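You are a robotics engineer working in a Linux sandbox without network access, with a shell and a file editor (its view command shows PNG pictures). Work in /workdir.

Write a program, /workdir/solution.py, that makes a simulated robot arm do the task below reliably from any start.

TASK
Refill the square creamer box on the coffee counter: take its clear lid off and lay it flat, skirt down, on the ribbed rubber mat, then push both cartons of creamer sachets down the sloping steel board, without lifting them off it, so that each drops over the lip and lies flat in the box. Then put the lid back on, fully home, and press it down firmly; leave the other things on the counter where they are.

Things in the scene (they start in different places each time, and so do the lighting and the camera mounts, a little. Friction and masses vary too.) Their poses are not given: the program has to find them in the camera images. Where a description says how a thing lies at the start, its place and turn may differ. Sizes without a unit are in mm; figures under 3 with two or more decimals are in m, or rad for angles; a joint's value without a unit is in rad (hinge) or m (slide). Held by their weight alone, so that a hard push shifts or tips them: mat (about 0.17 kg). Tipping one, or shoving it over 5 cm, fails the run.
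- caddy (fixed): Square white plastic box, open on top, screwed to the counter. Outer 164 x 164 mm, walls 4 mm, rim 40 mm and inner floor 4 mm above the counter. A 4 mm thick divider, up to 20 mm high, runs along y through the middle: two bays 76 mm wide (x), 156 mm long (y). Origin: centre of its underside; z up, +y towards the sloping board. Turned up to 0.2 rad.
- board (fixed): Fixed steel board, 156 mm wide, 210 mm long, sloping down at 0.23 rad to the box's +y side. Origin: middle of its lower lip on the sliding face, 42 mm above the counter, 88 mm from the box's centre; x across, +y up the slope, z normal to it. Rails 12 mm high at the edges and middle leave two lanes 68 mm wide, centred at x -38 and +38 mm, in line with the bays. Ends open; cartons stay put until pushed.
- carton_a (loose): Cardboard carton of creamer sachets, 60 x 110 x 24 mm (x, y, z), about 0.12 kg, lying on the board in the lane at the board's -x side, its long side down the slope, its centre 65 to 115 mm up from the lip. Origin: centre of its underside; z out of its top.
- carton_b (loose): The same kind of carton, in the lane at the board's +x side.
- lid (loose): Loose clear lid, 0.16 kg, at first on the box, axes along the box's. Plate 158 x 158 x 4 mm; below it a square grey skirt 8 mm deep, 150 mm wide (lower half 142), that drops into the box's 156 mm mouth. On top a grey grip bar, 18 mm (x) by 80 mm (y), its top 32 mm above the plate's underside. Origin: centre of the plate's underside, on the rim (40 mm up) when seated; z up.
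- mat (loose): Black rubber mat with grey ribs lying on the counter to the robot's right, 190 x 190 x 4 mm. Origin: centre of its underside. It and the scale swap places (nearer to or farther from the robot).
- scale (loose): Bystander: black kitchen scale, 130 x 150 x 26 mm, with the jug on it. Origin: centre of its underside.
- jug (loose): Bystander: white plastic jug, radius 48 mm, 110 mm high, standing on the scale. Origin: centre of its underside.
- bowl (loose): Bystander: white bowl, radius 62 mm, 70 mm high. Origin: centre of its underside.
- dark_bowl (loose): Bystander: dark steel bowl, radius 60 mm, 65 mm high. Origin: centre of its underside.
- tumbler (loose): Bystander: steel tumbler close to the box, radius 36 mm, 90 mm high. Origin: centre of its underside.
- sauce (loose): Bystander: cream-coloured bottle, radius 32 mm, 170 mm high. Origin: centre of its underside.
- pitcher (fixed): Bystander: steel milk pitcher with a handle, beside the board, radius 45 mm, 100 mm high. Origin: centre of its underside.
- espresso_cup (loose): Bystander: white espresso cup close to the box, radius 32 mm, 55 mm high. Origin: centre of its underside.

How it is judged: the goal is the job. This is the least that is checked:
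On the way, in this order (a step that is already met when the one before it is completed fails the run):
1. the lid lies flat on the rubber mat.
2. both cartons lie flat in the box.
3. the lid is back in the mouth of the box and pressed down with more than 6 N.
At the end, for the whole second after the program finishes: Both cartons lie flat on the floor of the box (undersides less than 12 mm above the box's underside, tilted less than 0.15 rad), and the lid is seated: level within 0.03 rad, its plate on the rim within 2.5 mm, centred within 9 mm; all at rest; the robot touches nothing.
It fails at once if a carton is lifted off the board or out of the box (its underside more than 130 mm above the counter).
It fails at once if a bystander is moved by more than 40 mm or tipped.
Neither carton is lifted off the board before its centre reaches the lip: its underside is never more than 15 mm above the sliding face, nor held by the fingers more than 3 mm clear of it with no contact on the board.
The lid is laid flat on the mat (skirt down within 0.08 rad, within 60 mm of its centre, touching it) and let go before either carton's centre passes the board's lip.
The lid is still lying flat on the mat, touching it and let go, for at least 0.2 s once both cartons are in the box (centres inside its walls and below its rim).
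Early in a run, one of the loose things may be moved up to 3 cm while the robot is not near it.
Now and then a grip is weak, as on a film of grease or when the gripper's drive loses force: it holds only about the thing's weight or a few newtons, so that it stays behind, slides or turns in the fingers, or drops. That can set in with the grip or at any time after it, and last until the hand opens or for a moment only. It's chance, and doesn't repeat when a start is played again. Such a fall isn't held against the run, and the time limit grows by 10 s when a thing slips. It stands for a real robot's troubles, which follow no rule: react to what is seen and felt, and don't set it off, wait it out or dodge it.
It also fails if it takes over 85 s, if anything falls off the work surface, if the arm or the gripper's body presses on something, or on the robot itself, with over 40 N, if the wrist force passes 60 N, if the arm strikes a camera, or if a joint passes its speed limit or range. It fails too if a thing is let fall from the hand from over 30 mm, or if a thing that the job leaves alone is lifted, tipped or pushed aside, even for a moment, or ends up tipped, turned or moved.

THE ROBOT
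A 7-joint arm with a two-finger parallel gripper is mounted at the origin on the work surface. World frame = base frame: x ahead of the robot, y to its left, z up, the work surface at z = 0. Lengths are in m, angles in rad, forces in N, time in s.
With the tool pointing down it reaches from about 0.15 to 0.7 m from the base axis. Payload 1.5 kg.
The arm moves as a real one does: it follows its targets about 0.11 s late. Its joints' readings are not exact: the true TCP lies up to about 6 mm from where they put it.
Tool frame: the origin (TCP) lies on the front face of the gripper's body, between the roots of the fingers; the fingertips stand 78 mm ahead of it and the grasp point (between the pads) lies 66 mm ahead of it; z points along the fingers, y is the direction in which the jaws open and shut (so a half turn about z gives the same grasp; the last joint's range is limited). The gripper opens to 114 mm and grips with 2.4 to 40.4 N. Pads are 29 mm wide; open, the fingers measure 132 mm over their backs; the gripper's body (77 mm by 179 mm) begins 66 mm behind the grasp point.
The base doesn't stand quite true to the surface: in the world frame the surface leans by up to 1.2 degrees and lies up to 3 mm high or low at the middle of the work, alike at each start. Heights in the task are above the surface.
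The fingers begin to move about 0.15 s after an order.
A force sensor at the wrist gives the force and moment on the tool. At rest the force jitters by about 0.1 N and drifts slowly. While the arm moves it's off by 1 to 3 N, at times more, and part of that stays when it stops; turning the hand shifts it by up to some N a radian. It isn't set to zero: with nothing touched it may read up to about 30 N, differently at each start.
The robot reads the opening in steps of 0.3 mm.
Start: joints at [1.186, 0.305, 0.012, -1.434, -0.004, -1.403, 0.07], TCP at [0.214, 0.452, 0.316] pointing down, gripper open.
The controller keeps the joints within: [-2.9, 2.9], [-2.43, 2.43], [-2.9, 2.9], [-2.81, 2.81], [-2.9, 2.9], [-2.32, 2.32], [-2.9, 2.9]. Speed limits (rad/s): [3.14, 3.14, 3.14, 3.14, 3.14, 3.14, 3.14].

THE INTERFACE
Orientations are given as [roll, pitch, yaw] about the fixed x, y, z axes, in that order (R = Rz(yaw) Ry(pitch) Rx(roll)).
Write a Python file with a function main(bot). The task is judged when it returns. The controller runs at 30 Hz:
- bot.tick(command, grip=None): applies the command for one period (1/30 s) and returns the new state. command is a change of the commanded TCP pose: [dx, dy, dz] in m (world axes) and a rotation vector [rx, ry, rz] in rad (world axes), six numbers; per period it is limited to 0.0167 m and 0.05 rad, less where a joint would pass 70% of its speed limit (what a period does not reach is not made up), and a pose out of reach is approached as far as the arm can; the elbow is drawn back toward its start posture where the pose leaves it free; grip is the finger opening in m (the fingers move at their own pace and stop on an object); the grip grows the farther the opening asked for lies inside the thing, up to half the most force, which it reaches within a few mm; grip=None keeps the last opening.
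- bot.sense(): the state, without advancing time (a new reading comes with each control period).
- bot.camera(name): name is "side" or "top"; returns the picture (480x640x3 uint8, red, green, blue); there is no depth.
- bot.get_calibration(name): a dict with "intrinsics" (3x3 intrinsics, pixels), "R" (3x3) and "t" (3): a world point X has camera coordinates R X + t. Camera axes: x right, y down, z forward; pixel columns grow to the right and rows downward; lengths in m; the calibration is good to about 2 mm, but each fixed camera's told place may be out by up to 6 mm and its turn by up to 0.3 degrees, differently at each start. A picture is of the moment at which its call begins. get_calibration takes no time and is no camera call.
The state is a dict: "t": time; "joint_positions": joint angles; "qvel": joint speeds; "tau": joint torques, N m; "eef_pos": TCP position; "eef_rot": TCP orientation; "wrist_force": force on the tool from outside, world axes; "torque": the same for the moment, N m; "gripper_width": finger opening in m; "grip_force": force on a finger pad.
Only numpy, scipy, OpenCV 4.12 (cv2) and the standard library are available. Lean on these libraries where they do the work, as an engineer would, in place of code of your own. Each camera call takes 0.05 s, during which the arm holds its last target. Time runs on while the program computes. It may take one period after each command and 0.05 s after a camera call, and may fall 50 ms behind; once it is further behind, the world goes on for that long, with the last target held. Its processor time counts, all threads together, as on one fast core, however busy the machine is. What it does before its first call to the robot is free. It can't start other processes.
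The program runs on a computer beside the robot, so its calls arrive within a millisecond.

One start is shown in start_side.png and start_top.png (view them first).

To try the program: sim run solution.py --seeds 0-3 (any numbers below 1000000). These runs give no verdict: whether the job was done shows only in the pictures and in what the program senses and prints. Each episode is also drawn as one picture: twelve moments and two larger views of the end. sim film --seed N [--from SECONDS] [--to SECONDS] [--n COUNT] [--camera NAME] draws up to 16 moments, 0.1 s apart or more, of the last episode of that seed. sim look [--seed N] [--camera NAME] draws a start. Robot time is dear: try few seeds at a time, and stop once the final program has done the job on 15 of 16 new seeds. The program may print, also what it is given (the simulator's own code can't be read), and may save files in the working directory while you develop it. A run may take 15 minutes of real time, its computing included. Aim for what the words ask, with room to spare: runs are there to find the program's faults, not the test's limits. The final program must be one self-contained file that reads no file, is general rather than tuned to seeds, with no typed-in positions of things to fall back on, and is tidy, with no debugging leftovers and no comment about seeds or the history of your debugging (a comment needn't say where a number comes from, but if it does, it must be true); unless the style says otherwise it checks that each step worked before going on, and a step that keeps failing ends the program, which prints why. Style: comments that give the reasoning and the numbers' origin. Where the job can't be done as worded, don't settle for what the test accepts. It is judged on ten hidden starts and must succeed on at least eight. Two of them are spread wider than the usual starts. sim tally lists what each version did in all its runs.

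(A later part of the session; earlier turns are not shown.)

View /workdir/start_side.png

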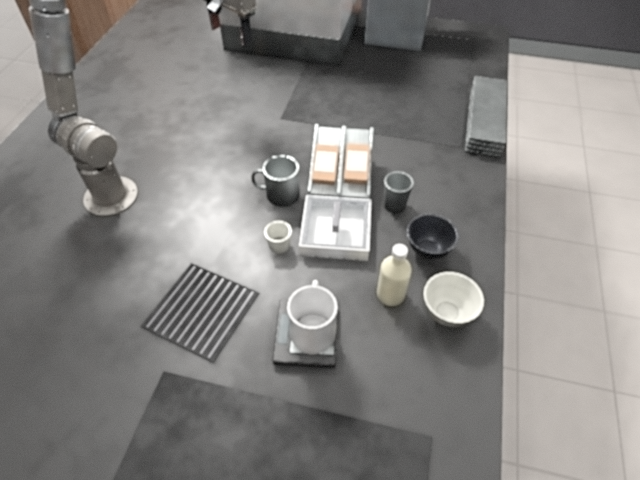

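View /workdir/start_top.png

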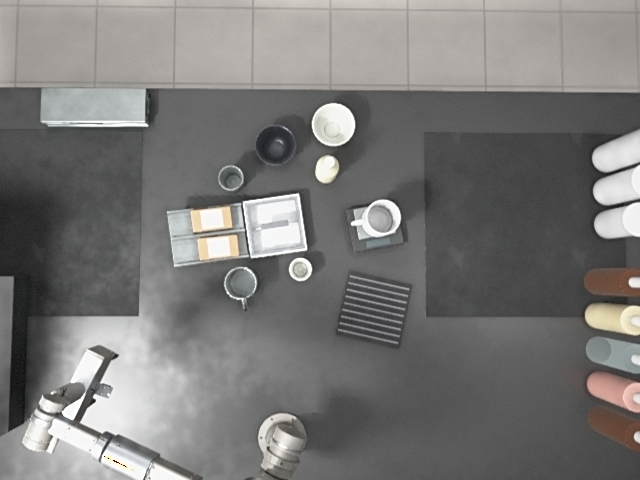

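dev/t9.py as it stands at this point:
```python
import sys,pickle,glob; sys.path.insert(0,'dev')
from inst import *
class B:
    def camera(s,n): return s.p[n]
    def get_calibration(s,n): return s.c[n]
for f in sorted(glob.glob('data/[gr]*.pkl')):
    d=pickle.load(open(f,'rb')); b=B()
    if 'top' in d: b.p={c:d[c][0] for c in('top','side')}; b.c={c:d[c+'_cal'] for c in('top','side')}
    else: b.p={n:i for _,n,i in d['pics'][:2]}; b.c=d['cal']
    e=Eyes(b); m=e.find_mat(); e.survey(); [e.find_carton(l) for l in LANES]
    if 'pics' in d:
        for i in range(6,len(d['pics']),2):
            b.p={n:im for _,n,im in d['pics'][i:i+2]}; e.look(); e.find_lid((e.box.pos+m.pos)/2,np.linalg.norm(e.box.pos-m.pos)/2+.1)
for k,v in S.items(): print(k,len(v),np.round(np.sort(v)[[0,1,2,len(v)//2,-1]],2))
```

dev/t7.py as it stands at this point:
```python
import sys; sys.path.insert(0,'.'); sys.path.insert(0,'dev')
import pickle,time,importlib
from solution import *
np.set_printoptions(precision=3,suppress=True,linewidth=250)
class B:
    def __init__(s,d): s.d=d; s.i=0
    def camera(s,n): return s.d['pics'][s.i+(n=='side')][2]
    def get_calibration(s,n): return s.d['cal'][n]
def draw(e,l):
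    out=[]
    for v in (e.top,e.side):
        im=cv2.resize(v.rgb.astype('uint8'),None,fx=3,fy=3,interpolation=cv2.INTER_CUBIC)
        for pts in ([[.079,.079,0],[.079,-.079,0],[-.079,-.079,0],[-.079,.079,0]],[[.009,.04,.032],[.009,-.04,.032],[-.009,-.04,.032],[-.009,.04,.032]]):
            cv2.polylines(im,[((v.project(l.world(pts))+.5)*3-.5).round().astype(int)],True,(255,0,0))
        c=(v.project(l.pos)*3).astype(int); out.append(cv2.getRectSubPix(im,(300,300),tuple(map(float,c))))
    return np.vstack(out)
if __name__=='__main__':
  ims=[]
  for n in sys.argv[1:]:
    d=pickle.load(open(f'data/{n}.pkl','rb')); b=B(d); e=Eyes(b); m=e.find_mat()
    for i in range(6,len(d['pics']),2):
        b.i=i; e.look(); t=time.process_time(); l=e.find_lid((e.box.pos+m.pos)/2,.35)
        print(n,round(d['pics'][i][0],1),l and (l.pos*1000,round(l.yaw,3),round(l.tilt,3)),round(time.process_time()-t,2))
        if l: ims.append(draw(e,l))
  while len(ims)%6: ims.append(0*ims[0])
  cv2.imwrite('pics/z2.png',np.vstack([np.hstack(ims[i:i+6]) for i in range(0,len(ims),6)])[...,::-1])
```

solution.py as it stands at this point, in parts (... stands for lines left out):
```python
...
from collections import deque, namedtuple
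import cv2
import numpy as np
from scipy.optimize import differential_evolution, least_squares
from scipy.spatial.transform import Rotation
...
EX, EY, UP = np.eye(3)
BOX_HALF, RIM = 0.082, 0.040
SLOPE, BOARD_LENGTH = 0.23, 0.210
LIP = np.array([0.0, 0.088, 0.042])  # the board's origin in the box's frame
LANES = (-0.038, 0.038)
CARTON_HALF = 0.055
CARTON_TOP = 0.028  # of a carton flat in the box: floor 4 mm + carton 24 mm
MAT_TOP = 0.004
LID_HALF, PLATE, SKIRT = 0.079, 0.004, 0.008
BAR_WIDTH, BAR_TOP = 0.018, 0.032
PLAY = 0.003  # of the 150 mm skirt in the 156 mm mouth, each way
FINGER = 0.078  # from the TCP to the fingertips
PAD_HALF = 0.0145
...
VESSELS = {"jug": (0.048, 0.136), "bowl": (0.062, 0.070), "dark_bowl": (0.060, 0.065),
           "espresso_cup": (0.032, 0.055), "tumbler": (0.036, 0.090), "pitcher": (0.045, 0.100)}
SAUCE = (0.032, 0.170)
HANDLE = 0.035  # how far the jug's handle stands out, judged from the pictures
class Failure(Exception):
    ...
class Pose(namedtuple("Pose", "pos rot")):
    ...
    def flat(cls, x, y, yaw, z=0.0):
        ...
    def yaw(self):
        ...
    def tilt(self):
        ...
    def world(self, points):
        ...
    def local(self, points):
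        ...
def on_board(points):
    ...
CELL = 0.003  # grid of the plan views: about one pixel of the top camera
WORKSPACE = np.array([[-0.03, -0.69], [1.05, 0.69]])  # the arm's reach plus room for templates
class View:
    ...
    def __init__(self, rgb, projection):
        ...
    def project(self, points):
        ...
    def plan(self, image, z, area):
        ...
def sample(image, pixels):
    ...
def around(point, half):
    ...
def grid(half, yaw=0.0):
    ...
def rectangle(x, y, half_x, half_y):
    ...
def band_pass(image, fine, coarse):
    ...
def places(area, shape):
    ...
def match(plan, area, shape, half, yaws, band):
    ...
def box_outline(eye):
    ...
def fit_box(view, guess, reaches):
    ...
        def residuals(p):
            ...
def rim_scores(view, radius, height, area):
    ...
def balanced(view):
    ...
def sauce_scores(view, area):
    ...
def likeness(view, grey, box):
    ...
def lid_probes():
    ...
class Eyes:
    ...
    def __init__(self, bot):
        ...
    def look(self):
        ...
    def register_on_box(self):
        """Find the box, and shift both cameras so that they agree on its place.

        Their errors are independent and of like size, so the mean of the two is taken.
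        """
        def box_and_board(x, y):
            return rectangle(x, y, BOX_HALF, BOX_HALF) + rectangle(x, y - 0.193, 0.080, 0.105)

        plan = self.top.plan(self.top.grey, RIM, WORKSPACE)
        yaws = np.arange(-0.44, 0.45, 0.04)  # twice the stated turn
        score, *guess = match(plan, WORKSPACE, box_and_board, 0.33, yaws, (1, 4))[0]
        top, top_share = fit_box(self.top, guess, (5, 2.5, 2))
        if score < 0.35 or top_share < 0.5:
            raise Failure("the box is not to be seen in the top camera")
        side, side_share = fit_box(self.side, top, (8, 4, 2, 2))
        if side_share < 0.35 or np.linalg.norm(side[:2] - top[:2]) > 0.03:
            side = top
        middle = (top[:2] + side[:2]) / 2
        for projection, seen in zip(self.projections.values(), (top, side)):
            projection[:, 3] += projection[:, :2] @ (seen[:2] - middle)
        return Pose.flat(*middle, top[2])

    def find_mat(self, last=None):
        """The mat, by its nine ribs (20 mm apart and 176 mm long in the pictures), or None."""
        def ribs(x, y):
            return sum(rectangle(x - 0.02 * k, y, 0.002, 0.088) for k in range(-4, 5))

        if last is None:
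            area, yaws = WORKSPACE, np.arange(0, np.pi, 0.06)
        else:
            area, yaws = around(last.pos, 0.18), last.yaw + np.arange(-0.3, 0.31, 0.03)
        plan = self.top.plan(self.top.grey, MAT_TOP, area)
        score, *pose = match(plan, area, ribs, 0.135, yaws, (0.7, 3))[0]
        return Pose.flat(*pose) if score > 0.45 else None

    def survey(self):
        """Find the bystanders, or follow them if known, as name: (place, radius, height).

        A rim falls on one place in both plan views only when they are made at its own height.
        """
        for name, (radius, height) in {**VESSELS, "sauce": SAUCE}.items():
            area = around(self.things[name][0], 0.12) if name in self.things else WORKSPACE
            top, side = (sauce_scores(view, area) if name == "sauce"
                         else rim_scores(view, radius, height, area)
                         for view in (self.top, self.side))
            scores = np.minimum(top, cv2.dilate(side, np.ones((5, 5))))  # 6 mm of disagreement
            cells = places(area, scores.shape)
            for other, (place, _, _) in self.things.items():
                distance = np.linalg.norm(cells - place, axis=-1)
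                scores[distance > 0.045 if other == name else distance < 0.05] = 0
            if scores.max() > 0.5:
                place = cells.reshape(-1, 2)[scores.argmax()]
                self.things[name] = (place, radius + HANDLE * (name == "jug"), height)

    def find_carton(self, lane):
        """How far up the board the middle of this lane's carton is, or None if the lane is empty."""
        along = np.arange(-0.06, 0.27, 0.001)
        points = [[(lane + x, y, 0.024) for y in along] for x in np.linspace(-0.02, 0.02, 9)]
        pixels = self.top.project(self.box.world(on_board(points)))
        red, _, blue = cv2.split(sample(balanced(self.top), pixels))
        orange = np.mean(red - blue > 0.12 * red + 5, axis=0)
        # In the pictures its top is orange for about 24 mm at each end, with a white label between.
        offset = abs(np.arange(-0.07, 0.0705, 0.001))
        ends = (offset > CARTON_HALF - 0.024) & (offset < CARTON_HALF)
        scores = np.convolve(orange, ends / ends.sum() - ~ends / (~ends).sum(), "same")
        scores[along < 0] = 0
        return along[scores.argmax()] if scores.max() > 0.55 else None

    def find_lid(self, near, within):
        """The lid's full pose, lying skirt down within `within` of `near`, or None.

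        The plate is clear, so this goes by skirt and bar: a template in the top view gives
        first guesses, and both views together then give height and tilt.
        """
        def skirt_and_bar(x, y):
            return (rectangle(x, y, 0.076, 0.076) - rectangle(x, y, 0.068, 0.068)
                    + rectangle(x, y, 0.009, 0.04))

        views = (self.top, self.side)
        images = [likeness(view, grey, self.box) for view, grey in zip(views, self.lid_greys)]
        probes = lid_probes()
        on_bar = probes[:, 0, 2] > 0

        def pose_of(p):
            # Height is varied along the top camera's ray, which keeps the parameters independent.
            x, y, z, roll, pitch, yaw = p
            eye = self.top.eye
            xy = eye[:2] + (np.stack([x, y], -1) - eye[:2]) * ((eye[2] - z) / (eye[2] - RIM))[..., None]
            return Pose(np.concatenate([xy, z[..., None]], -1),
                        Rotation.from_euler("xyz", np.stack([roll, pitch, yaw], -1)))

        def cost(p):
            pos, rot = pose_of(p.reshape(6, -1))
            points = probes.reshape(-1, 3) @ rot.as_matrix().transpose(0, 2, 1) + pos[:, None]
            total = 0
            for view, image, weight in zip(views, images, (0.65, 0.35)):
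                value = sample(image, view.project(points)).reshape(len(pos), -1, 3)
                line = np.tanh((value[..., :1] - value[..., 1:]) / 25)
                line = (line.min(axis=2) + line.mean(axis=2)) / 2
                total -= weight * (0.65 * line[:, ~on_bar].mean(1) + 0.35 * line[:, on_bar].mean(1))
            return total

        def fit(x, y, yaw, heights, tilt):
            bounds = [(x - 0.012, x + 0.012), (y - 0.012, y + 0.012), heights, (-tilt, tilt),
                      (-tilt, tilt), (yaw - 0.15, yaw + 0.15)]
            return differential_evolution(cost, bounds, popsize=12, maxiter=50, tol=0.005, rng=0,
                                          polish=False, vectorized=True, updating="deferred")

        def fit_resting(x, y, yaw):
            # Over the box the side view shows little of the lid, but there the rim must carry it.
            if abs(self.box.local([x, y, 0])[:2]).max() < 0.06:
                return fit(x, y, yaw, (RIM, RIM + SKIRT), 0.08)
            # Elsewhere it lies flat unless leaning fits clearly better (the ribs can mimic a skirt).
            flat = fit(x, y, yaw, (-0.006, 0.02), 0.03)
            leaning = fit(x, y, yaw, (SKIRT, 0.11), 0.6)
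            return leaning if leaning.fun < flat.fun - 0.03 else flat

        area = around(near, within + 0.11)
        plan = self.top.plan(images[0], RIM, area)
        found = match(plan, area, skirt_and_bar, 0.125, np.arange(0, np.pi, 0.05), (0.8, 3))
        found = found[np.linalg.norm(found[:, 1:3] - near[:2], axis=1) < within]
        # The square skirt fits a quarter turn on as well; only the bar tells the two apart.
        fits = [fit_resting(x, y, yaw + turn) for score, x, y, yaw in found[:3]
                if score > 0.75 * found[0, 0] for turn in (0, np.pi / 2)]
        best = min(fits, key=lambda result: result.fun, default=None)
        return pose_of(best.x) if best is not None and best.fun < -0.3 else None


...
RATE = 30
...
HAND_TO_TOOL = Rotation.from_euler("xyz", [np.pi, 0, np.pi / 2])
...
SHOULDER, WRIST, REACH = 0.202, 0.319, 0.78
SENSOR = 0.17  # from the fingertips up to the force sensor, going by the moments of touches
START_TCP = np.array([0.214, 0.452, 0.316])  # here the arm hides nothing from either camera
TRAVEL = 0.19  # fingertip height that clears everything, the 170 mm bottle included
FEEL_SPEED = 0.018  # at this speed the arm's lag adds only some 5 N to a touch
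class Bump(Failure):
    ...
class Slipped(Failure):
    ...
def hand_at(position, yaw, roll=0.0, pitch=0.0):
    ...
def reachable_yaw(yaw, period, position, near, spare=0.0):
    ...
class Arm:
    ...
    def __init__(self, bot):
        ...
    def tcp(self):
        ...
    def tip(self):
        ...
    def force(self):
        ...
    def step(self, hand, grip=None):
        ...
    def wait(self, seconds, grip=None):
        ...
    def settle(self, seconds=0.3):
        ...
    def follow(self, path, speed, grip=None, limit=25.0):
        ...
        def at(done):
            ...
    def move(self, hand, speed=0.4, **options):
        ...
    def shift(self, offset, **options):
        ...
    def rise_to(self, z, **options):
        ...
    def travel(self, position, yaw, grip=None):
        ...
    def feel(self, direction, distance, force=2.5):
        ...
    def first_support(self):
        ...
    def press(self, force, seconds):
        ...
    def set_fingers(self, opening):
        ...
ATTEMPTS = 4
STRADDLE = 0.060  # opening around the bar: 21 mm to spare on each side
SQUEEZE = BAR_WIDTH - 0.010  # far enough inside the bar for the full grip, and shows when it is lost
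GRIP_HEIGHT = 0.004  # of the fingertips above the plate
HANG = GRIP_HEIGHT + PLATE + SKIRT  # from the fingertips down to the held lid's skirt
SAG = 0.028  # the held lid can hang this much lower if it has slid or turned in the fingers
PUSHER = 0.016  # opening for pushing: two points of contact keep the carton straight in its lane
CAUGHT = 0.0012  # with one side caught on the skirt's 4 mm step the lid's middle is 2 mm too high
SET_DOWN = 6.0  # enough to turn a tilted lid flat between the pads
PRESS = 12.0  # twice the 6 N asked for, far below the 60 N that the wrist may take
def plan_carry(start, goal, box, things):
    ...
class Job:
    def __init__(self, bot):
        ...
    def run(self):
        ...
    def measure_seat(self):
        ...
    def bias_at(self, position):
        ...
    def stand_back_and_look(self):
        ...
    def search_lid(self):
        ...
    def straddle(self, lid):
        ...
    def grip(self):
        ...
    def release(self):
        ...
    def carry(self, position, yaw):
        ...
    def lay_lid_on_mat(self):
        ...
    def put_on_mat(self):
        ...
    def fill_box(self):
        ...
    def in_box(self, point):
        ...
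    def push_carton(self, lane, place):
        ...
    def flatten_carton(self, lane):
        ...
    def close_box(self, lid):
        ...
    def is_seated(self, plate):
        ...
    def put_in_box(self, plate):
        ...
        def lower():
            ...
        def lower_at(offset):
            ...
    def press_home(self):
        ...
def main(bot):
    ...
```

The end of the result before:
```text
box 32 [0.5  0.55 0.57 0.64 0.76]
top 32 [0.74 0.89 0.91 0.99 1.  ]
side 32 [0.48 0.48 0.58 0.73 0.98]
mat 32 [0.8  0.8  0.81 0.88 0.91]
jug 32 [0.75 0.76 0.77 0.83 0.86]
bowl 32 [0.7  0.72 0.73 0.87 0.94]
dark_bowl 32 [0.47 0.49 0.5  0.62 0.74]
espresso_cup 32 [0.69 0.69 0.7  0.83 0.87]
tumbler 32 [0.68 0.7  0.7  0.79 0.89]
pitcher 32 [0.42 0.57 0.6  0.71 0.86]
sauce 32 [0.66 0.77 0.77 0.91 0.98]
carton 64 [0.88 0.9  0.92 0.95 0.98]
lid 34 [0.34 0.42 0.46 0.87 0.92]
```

```bash
cd /workdir; sed -i 's/e.look(); e.find_lid(\(.*\))$/e.look(); l=e.find_lid(\1); S["lid"][-1]<.7 and print(f,round(d["pics"][i][0],1),round(S["lid"][-1],2),l.pos.round(3),e.box.pos.round(3))/' dev/t9.py; OMP_NUM_THREADS=1 python3 dev/t9.py | grep data
```

```text
data/r000.pkl 20.9 0.68 [ 0.348 -0.339 -0.   ] [0.444 0.078 0.   ]
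data/r000.pkl 62.8 0.5 [0.443 0.078 0.04 ] [0.444 0.078 0.   ]
data/r001.pkl 44.3 0.52 [ 0.574 -0.359  0.001] [0.527 0.024 0.   ]
data/r001.pkl 64.3 0.47 [0.525 0.024 0.044] [0.527 0.024 0.   ]
data/r002.pkl 19.6 0.69 [ 0.339 -0.334 -0.001] [0.444 0.078 0.   ]
data/r006.pkl 22.9 0.42 [0.68  0.009 0.008] [0.615 0.018 0.   ]
data/r007.pkl 39.6 0.46 [ 0.566 -0.227  0.008] [0.599 0.09  0.   ]
data/r007.pkl 52.7 0.6 [0.601 0.075 0.043] [0.599 0.09  0.   ]
data/r009.pkl 54.1 0.5 [0.511 0.078 0.04 ] [0.511 0.078 0.   ]
data/r010.pkl 22.8 0.34 [ 0.596 -0.096  0.013] [ 0.534 -0.114  0.   ]
```

```bash
cd /workdir; python3 - <<'E'
exec(open('dev/ed.py').read())
rep("        if score < 0.35 or top_share < 0.5:\n","        if score < 0.35 or top_share < 0.5:  # sample pictures give at least 0.5 and 0.7\n")
rep("if score > 0.45 else None","if score > 0.45 else None  # a bare mat scores 0.8 to 0.9")
rep("            if scores.max() > 0.5:\n","            if scores.max() > 0.5:  # the dark and steel things score about 0.6, the others 0.8\n")
rep("if scores.max() > 0.55 else None","if scores.max() > 0.55 else None  # cartons score about 0.95")
rep("        return pose_of(best.x) if best is not None and best.fun < -0.3 else None","        # The lid scores about 0.5 on the box and up to 0.9 on the mat.\n        return pose_of(best.x) if best is not None and best.fun < -0.38 else None")
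save()
E
awk 'length>105{print FNR": "length}' solution.py; md5sum solution.py; sim run solution.py --seeds 1000-1003
```

```text
df6ad56c85bacd294418f22fb10a82c3  solution.py
seed 1000: ran (65.08 s, 1.88 s of it while the program computed)
  peaks (forces smoothed over 0.04 s; joint_speed as a share of its limit): {'wrist_N': 14.58, 'joint_speed': 0.52}
  printed:
    Done: both cartons are in the box and the lid is pressed home.
seed 1001: ran (59.36 s, 1.79 s of it while the program computed)
  peaks (forces smoothed over 0.04 s; joint_speed as a share of its limit): {'wrist_N': 14.9, 'joint_speed': 0.51}
  printed:
    Done: both cartons are in the box and the lid is pressed home.
seed 1002: ran (61.22 s, 1.72 s of it while the program computed)
  peaks (forces smoothed over 0.04 s; joint_speed as a share of its limit): {'wrist_N': 13.97, 'joint_speed': 0.55}
  printed:
    Done: both cartons are in the box and the lid is pressed home.
seed 1003: ran (72.33 s, 1.96 s of it while the program computed)
  peaks (forces smoothed over 0.04 s; joint_speed as a share of its limit): {'wrist_N': 14.56, 'joint_speed': 0.57}
  printed:
    the lid slipped out of the fingers
    Done: both cartons are in the box and the lid is pressed home.
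seed 1000 drawn, picture: /workdir/pics/film_44_1000.png
seed 1001 drawn, picture: /workdir/pics/film_44_1001.png
seed 1002 drawn, picture: /workdir/pics/film_44_1002.png
seed 1003 drawn, picture: /workdir/pics/film_44_1003.png
4 run
```

View /workdir/pics/film_44_1003.png

```bash
cd /workdir; sim run solution.py --seeds 1004-1007
```

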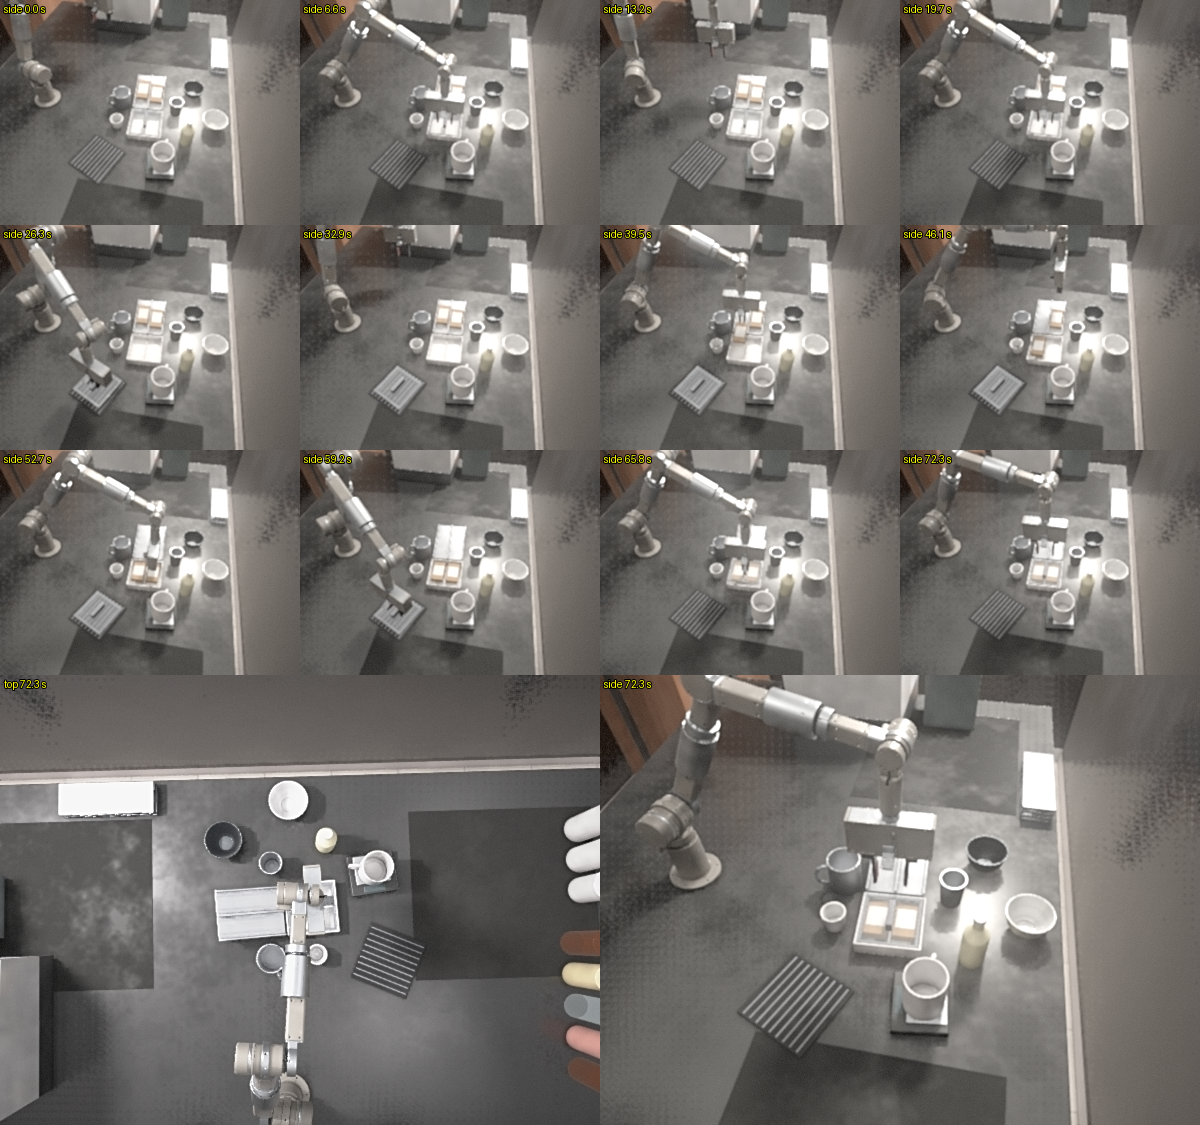

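```text
seed 1004: ran (61.26 s, 1.49 s of it while the program computed)
  peaks (forces smoothed over 0.04 s; joint_speed as a share of its limit): {'wrist_N': 14.02, 'joint_speed': 0.56}
  printed:
    Done: both cartons are in the box and the lid is pressed home.
seed 1005: ran (61.74 s, 1.71 s of it while the program computed)
  peaks (forces smoothed over 0.04 s; joint_speed as a share of its limit): {'wrist_N': 14.87, 'joint_speed': 0.56}
  printed:
    Done: both cartons are in the box and the lid is pressed home.
seed 1006: ran (65.65 s, 1.52 s of it while the program computed)
  peaks (forces smoothed over 0.04 s; joint_speed as a share of its limit): {'wrist_N': 16.17, 'joint_speed': 0.53}
  printed:
    Done: both cartons are in the box and the lid is pressed home.
seed 1007: ran (60.58 s, 1.72 s of it while the program computed)
  peaks (forces smoothed over 0.04 s; joint_speed as a share of its limit): {'wrist_N': 14.43, 'joint_speed': 0.49}
  printed:
    Done: both cartons are in the box and the lid is pressed home.
seed 1004 drawn, picture: /workdir/pics/film_48_1004.png
seed 1005 drawn, picture: /workdir/pics/film_48_1005.png
seed 1006 drawn, picture: /workdir/pics/film_48_1006.png
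seed 1007 drawn, picture: /workdir/pics/film_48_1007.png
4 run
```

```bash
cd /workdir; sim run solution.py --seeds 1008-1011; sim run solution.py --seeds 1012-1015
```

```text
seed 1008: ran (59.03 s, 1.57 s of it while the program computed)
  peaks (forces smoothed over 0.04 s; joint_speed as a share of its limit): {'wrist_N': 15.09, 'joint_speed': 0.51}
  printed:
    Done: both cartons are in the box and the lid is pressed home.
seed 1009: ran (62.42 s, 1.62 s of it while the program computed)
  peaks (forces smoothed over 0.04 s; joint_speed as a share of its limit): {'wrist_N': 14.68, 'joint_speed': 0.53}
  printed:
    Done: both cartons are in the box and the lid is pressed home.
seed 1010: ran (58.6 s, 1.83 s of it while the program computed)
  peaks (forces smoothed over 0.04 s; joint_speed as a share of its limit): {'wrist_N': 14.66, 'joint_speed': 0.57}
  printed:
    Done: both cartons are in the box and the lid is pressed home.
seed 1011: ran (58.35 s, 1.42 s of it while the program computed)
  peaks (forces smoothed over 0.04 s; joint_speed as a share of its limit): {'wrist_N': 16.01, 'joint_speed': 0.47}
  printed:
    Done: both cartons are in the box and the lid is pressed home.
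seed 1008 drawn, picture: /workdir/pics/film_52_1008.png
seed 1009 drawn, picture: /workdir/pics/film_52_1009.png
seed 1010 drawn, picture: /workdir/pics/film_52_1010.png
seed 1011 drawn, picture: /workdir/pics/film_52_1011.png
4 run
seed 1012: ran (59.08 s, 1.92 s of it while the program computed)
  peaks (forces smoothed over 0.04 s; joint_speed as a share of its limit): {'wrist_N': 14.82, 'joint_speed': 0.49}
  printed:
    Done: both cartons are in the box and the lid is pressed home.
seed 1013: ran (70.05 s, 2.05 s of it while the program computed)
  peaks (forces smoothed over 0.04 s; joint_speed as a share of its limit): {'wrist_N': 14.92, 'joint_speed': 0.66}
  printed:
    the lid slipped out of the fingers
    Done: both cartons are in the box and the lid is pressed home.
seed 1014: ran (59.13 s, 1.63 s of it while the program computed)
  peaks (forces smoothed over 0.04 s; joint_speed as a share of its limit): {'wrist_N': 15.57, 'joint_speed': 0.5}
  printed:
    Done: both cartons are in the box and the lid is pressed home.
seed 1015: ran (59.51 s, 1.61 s of it while the program computed)
  peaks (forces smoothed over 0.04 s; joint_speed as a share of its limit): {'wrist_N': 15.51, 'joint_speed': 0.65}
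  printed:
    Done: both cartons are in the box and the lid is pressed home.
seed 1012 drawn, picture: /workdir/pics/film_56_1012.png
seed 1013 drawn, picture: /workdir/pics/film_56_1013.png
seed 1014 drawn, picture: /workdir/pics/film_56_1014.png
seed 1015 drawn, picture: /workdir/pics/film_56_1015.png
4 run
```

```bash
cd /workdir; python3 - <<'E'
import cv2,glob,numpy as np
fs=sorted(glob.glob('pics/film_*_10[01][0-9].png'),key=lambda f:f[-8:])
T=[]
for f in fs:
    im=cv2.imread(f); c=lambda r,k: im[r*225:(r+1)*225,k*300:(k+1)*300][45:205,60:250]
    a,m,b=c(0,0),c(2,0),c(2,3)
    end=cv2.resize(im[675:,600:][90:410,120:500],(285,240),interpolation=cv2.INTER_AREA)
    up=lambda x: cv2.resize(x,(285,240),interpolation=cv2.INTER_CUBIC)
    t=np.hstack([up(m),end,up(cv2.convertScaleAbs(cv2.absdiff(a,b),alpha=3))]); cv2.putText(t,f[-8:-4],(4,16),0,.55,(0,255,255),1); T.append(t)
for i in (0,1): cv2.imwrite(f'pics/sum{i}.png',np.vstack([np.hstack(T[8*i+j:8*i+j+2]) for j in range(0,8,2)]))
E
md5sum solution.py; sim tally | tail -20
```

View /workdir/pics/sum0.png

View /workdir/pics/sum1.png

View /workdir/pics/film_56_1013.png

```text
df6ad56c85bacd294418f22fb10a82c3  solution.py
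versions 1-4: 25 runs
version 5, dev/run.py: 2 runs, on seeds 0,17; peak wrist force 27 N, highest fall 6 mm, largest shift of a thing to be left alone 0 mm
version 6, dev/run.py: 3 runs, on seeds 0,9,12; peak wrist force 12 N, highest fall 7 mm, largest shift of a thing to be left alone 0 mm
version 7, dev/run.py: 2 runs, on seeds 9,22; peak wrist force 15 N, highest fall 7 mm, largest shift of a thing to be left alone 0 mm
version 8, dev/run.py: 1 runs, on seeds 23; peak wrist force 14 N, highest fall 45 mm, largest shift of a thing to be left alone 0 mm
version 9, dev/run.py: 1 runs, on seeds 24; peak wrist force 15 N, highest fall 31 mm, largest shift of a thing to be left alone 0 mm
version 10, dev/run.py: 1 runs, on seeds 25; peak wrist force 13 N, highest fall 61 mm, largest shift of a thing to be left alone 0 mm
version 11, dev/run.py: 1 runs, on seeds 26; peak wrist force 17 N, highest fall 17 mm, largest shift of a thing to be left alone 0 mm
version 12, dev/run.py: 1 runs, on seeds 27; peak wrist force 16 N, highest fall 31 mm, largest shift of a thing to be left alone 0 mm
version 13, dev/run.py: 1 runs, on seeds 28; peak wrist force 15 N, highest fall 7 mm, largest shift of a thing to be left alone 0 mm
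version 14, dev/run.py: 1 runs, on seeds 29; peak wrist force 6 N, highest fall 0 mm, largest shift of a thing to be left alone 0 mm
version 15, dev/run.py: 1 runs, on seeds 29; peak wrist force 15 N, highest fall 8 mm, largest shift of a thing to be left alone 0 mm
version 16, solution.py as it stands: 16 runs, on seeds 1000-1015; peak wrist force 16 N, highest fall 8 mm, largest shift of a thing to be left alone 0 mm
```

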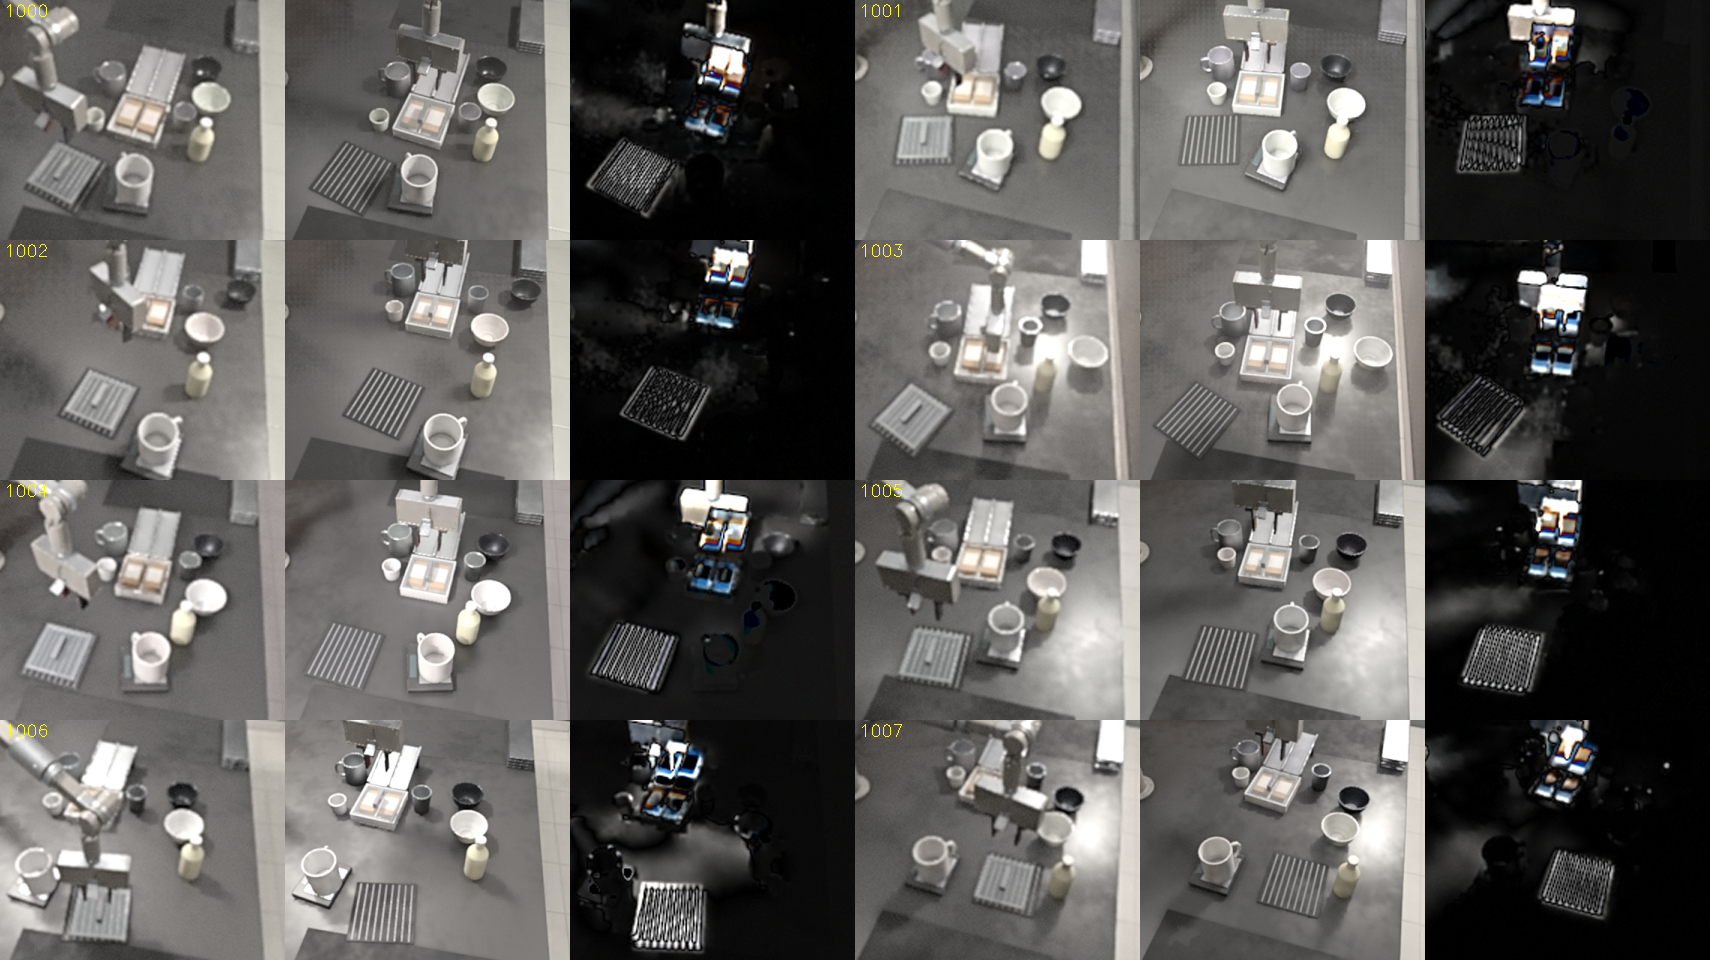

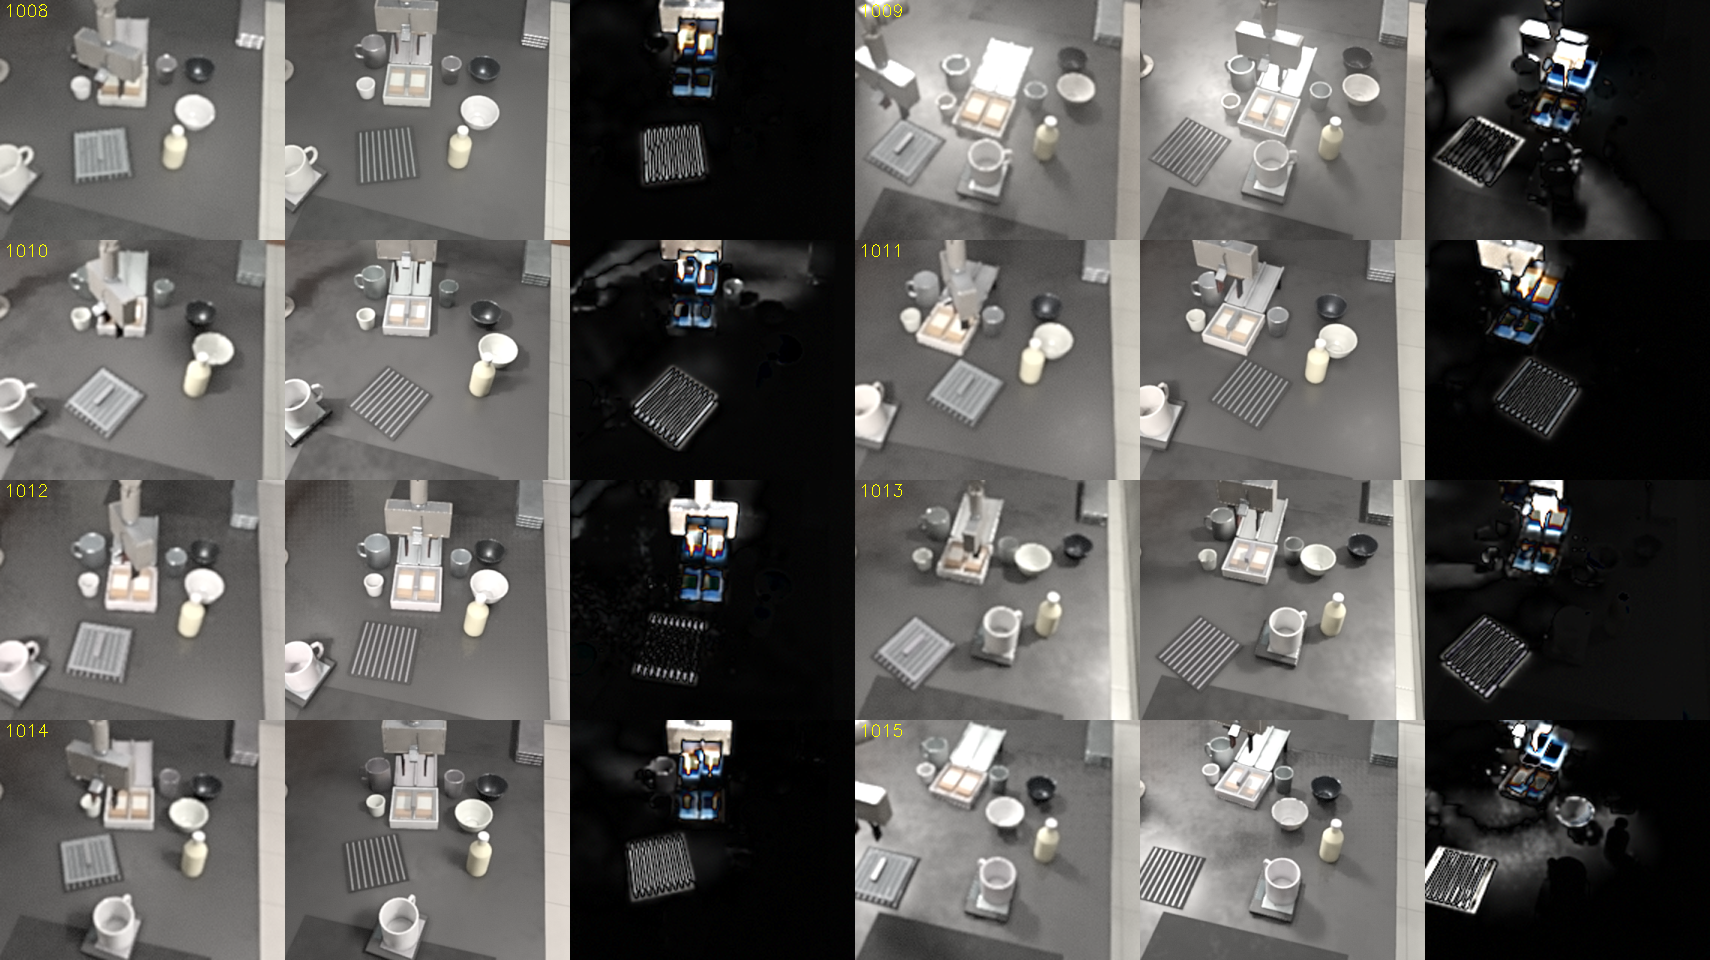

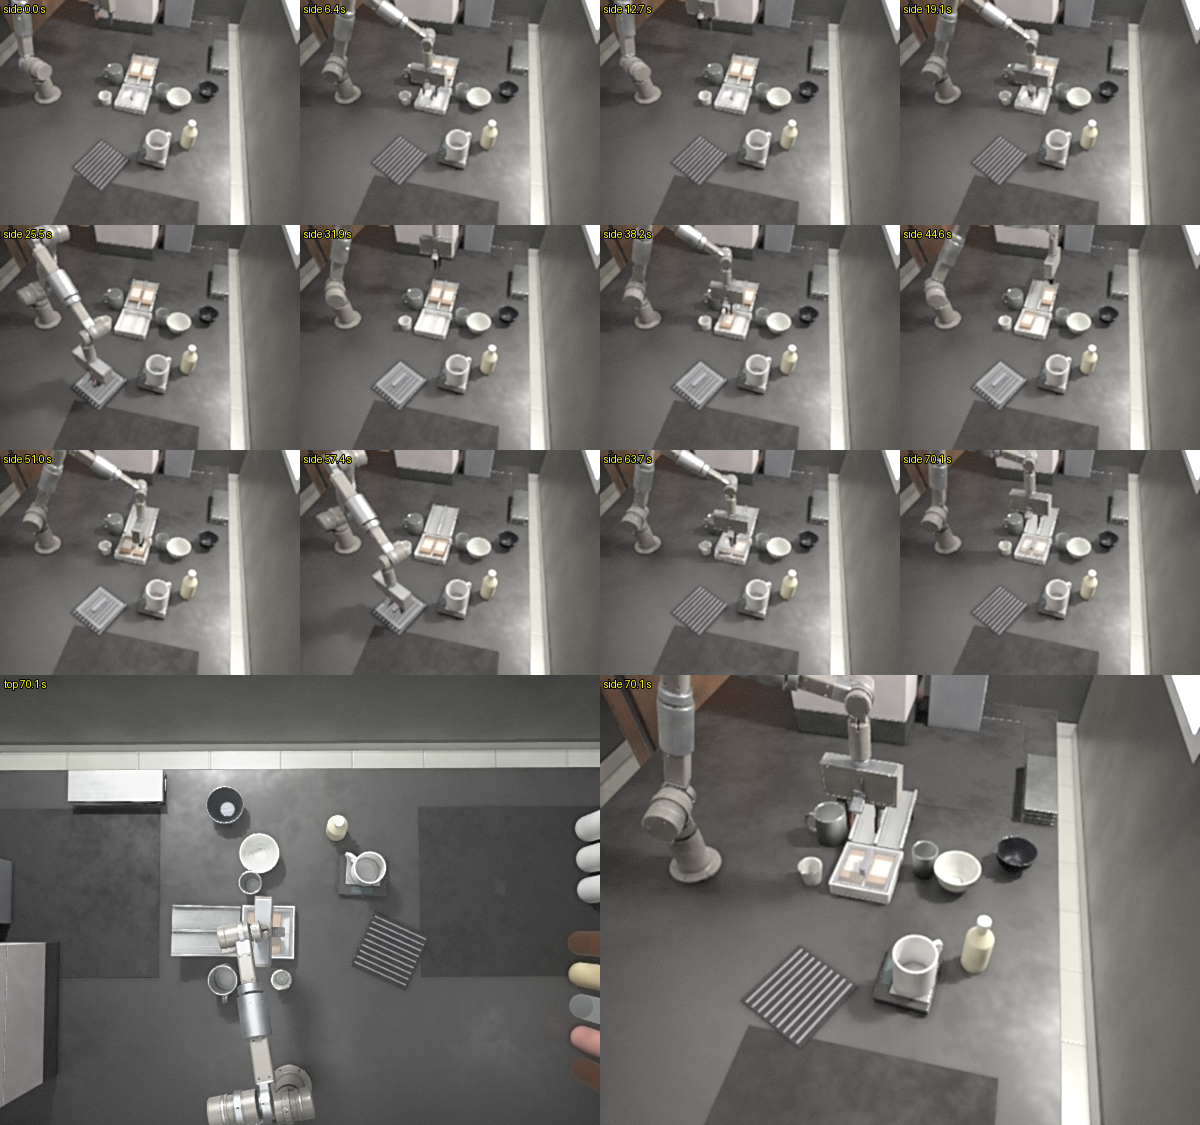

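```bash
cd /workdir; cat > dev/t10.py <<'E'
import sys,glob; sys.path.insert(0,'dev')
from t7 import *
for f in sorted(glob.glob('data/r*.pkl')):
    d=pickle.load(open(f,'rb')); b=B(d); e=Eyes(b); m=e.find_mat(); o=[]
    for i in range(0,len(d['pics']),2):
        b.i=i; e.look(); t=d['pics'][i][0]
        l=e.find_lid(m.pos,.1) if t>10 else None
        if i!=2 and l is None:
            k=e.find_mat(m); o.append(f'{t:.0f}s {(k.pos[:2]*1000).round()} {k.yaw:.2f}' if k else 'none')
    print(f[5:9],*o,sep=' | ')
E
OMP_NUM_THREADS=1 python3 dev/t10.py; rm -rf __pycache__; md5sum solution.py
```

```text
r000 | 0s [ 342. -321.] 3.00 | 9s [ 345. -336.] 3.00 | 63s [ 345. -336.] 3.00
r001 | 0s [ 567. -336.] 2.94 | 9s [ 567. -354.] 2.94 | 64s [ 567. -354.] 2.94
r002 | 0s [ 342. -321.] 3.00 | 8s [ 345. -336.] 3.00
r004 | 0s [ 531. -351.] 0.21 | 9s [ 549. -342.] 0.21
r005 | 0s [ 582. -273.] 3.09 | 8s [ 600. -282.] 3.09
r006 | 0s [ 495. -318.] 0.27 | 8s [ 507. -342.] 0.27 | 16s [ 507. -342.] 0.27 | 23s [ 507. -342.] 0.27
r007 | 0s [ 576. -201.] 2.91 | 8s [ 567. -228.] 2.91 | 53s [ 567. -228.] 2.91
r009 | 0s [ 483. -219.] 3.12 | 8s [ 504. -207.] 3.12 | 54s [ 504. -207.] 3.12
r010 | 0s [ 630. -342.] 0.27 | 8s [ 642. -369.] 0.27
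r011 | 0s [ 522. -333.] 0.06 | 8s [ 504. -321.] 0.06
r012 | 0s [ 537. -321.] 0.03 | 8s [ 528. -294.] 0.03
r013 | 0s [ 537. -321.] 0.03 | 8s [ 528. -294.] 0.03
df6ad56c85bacd294418f22fb10a82c3  solution.py
```

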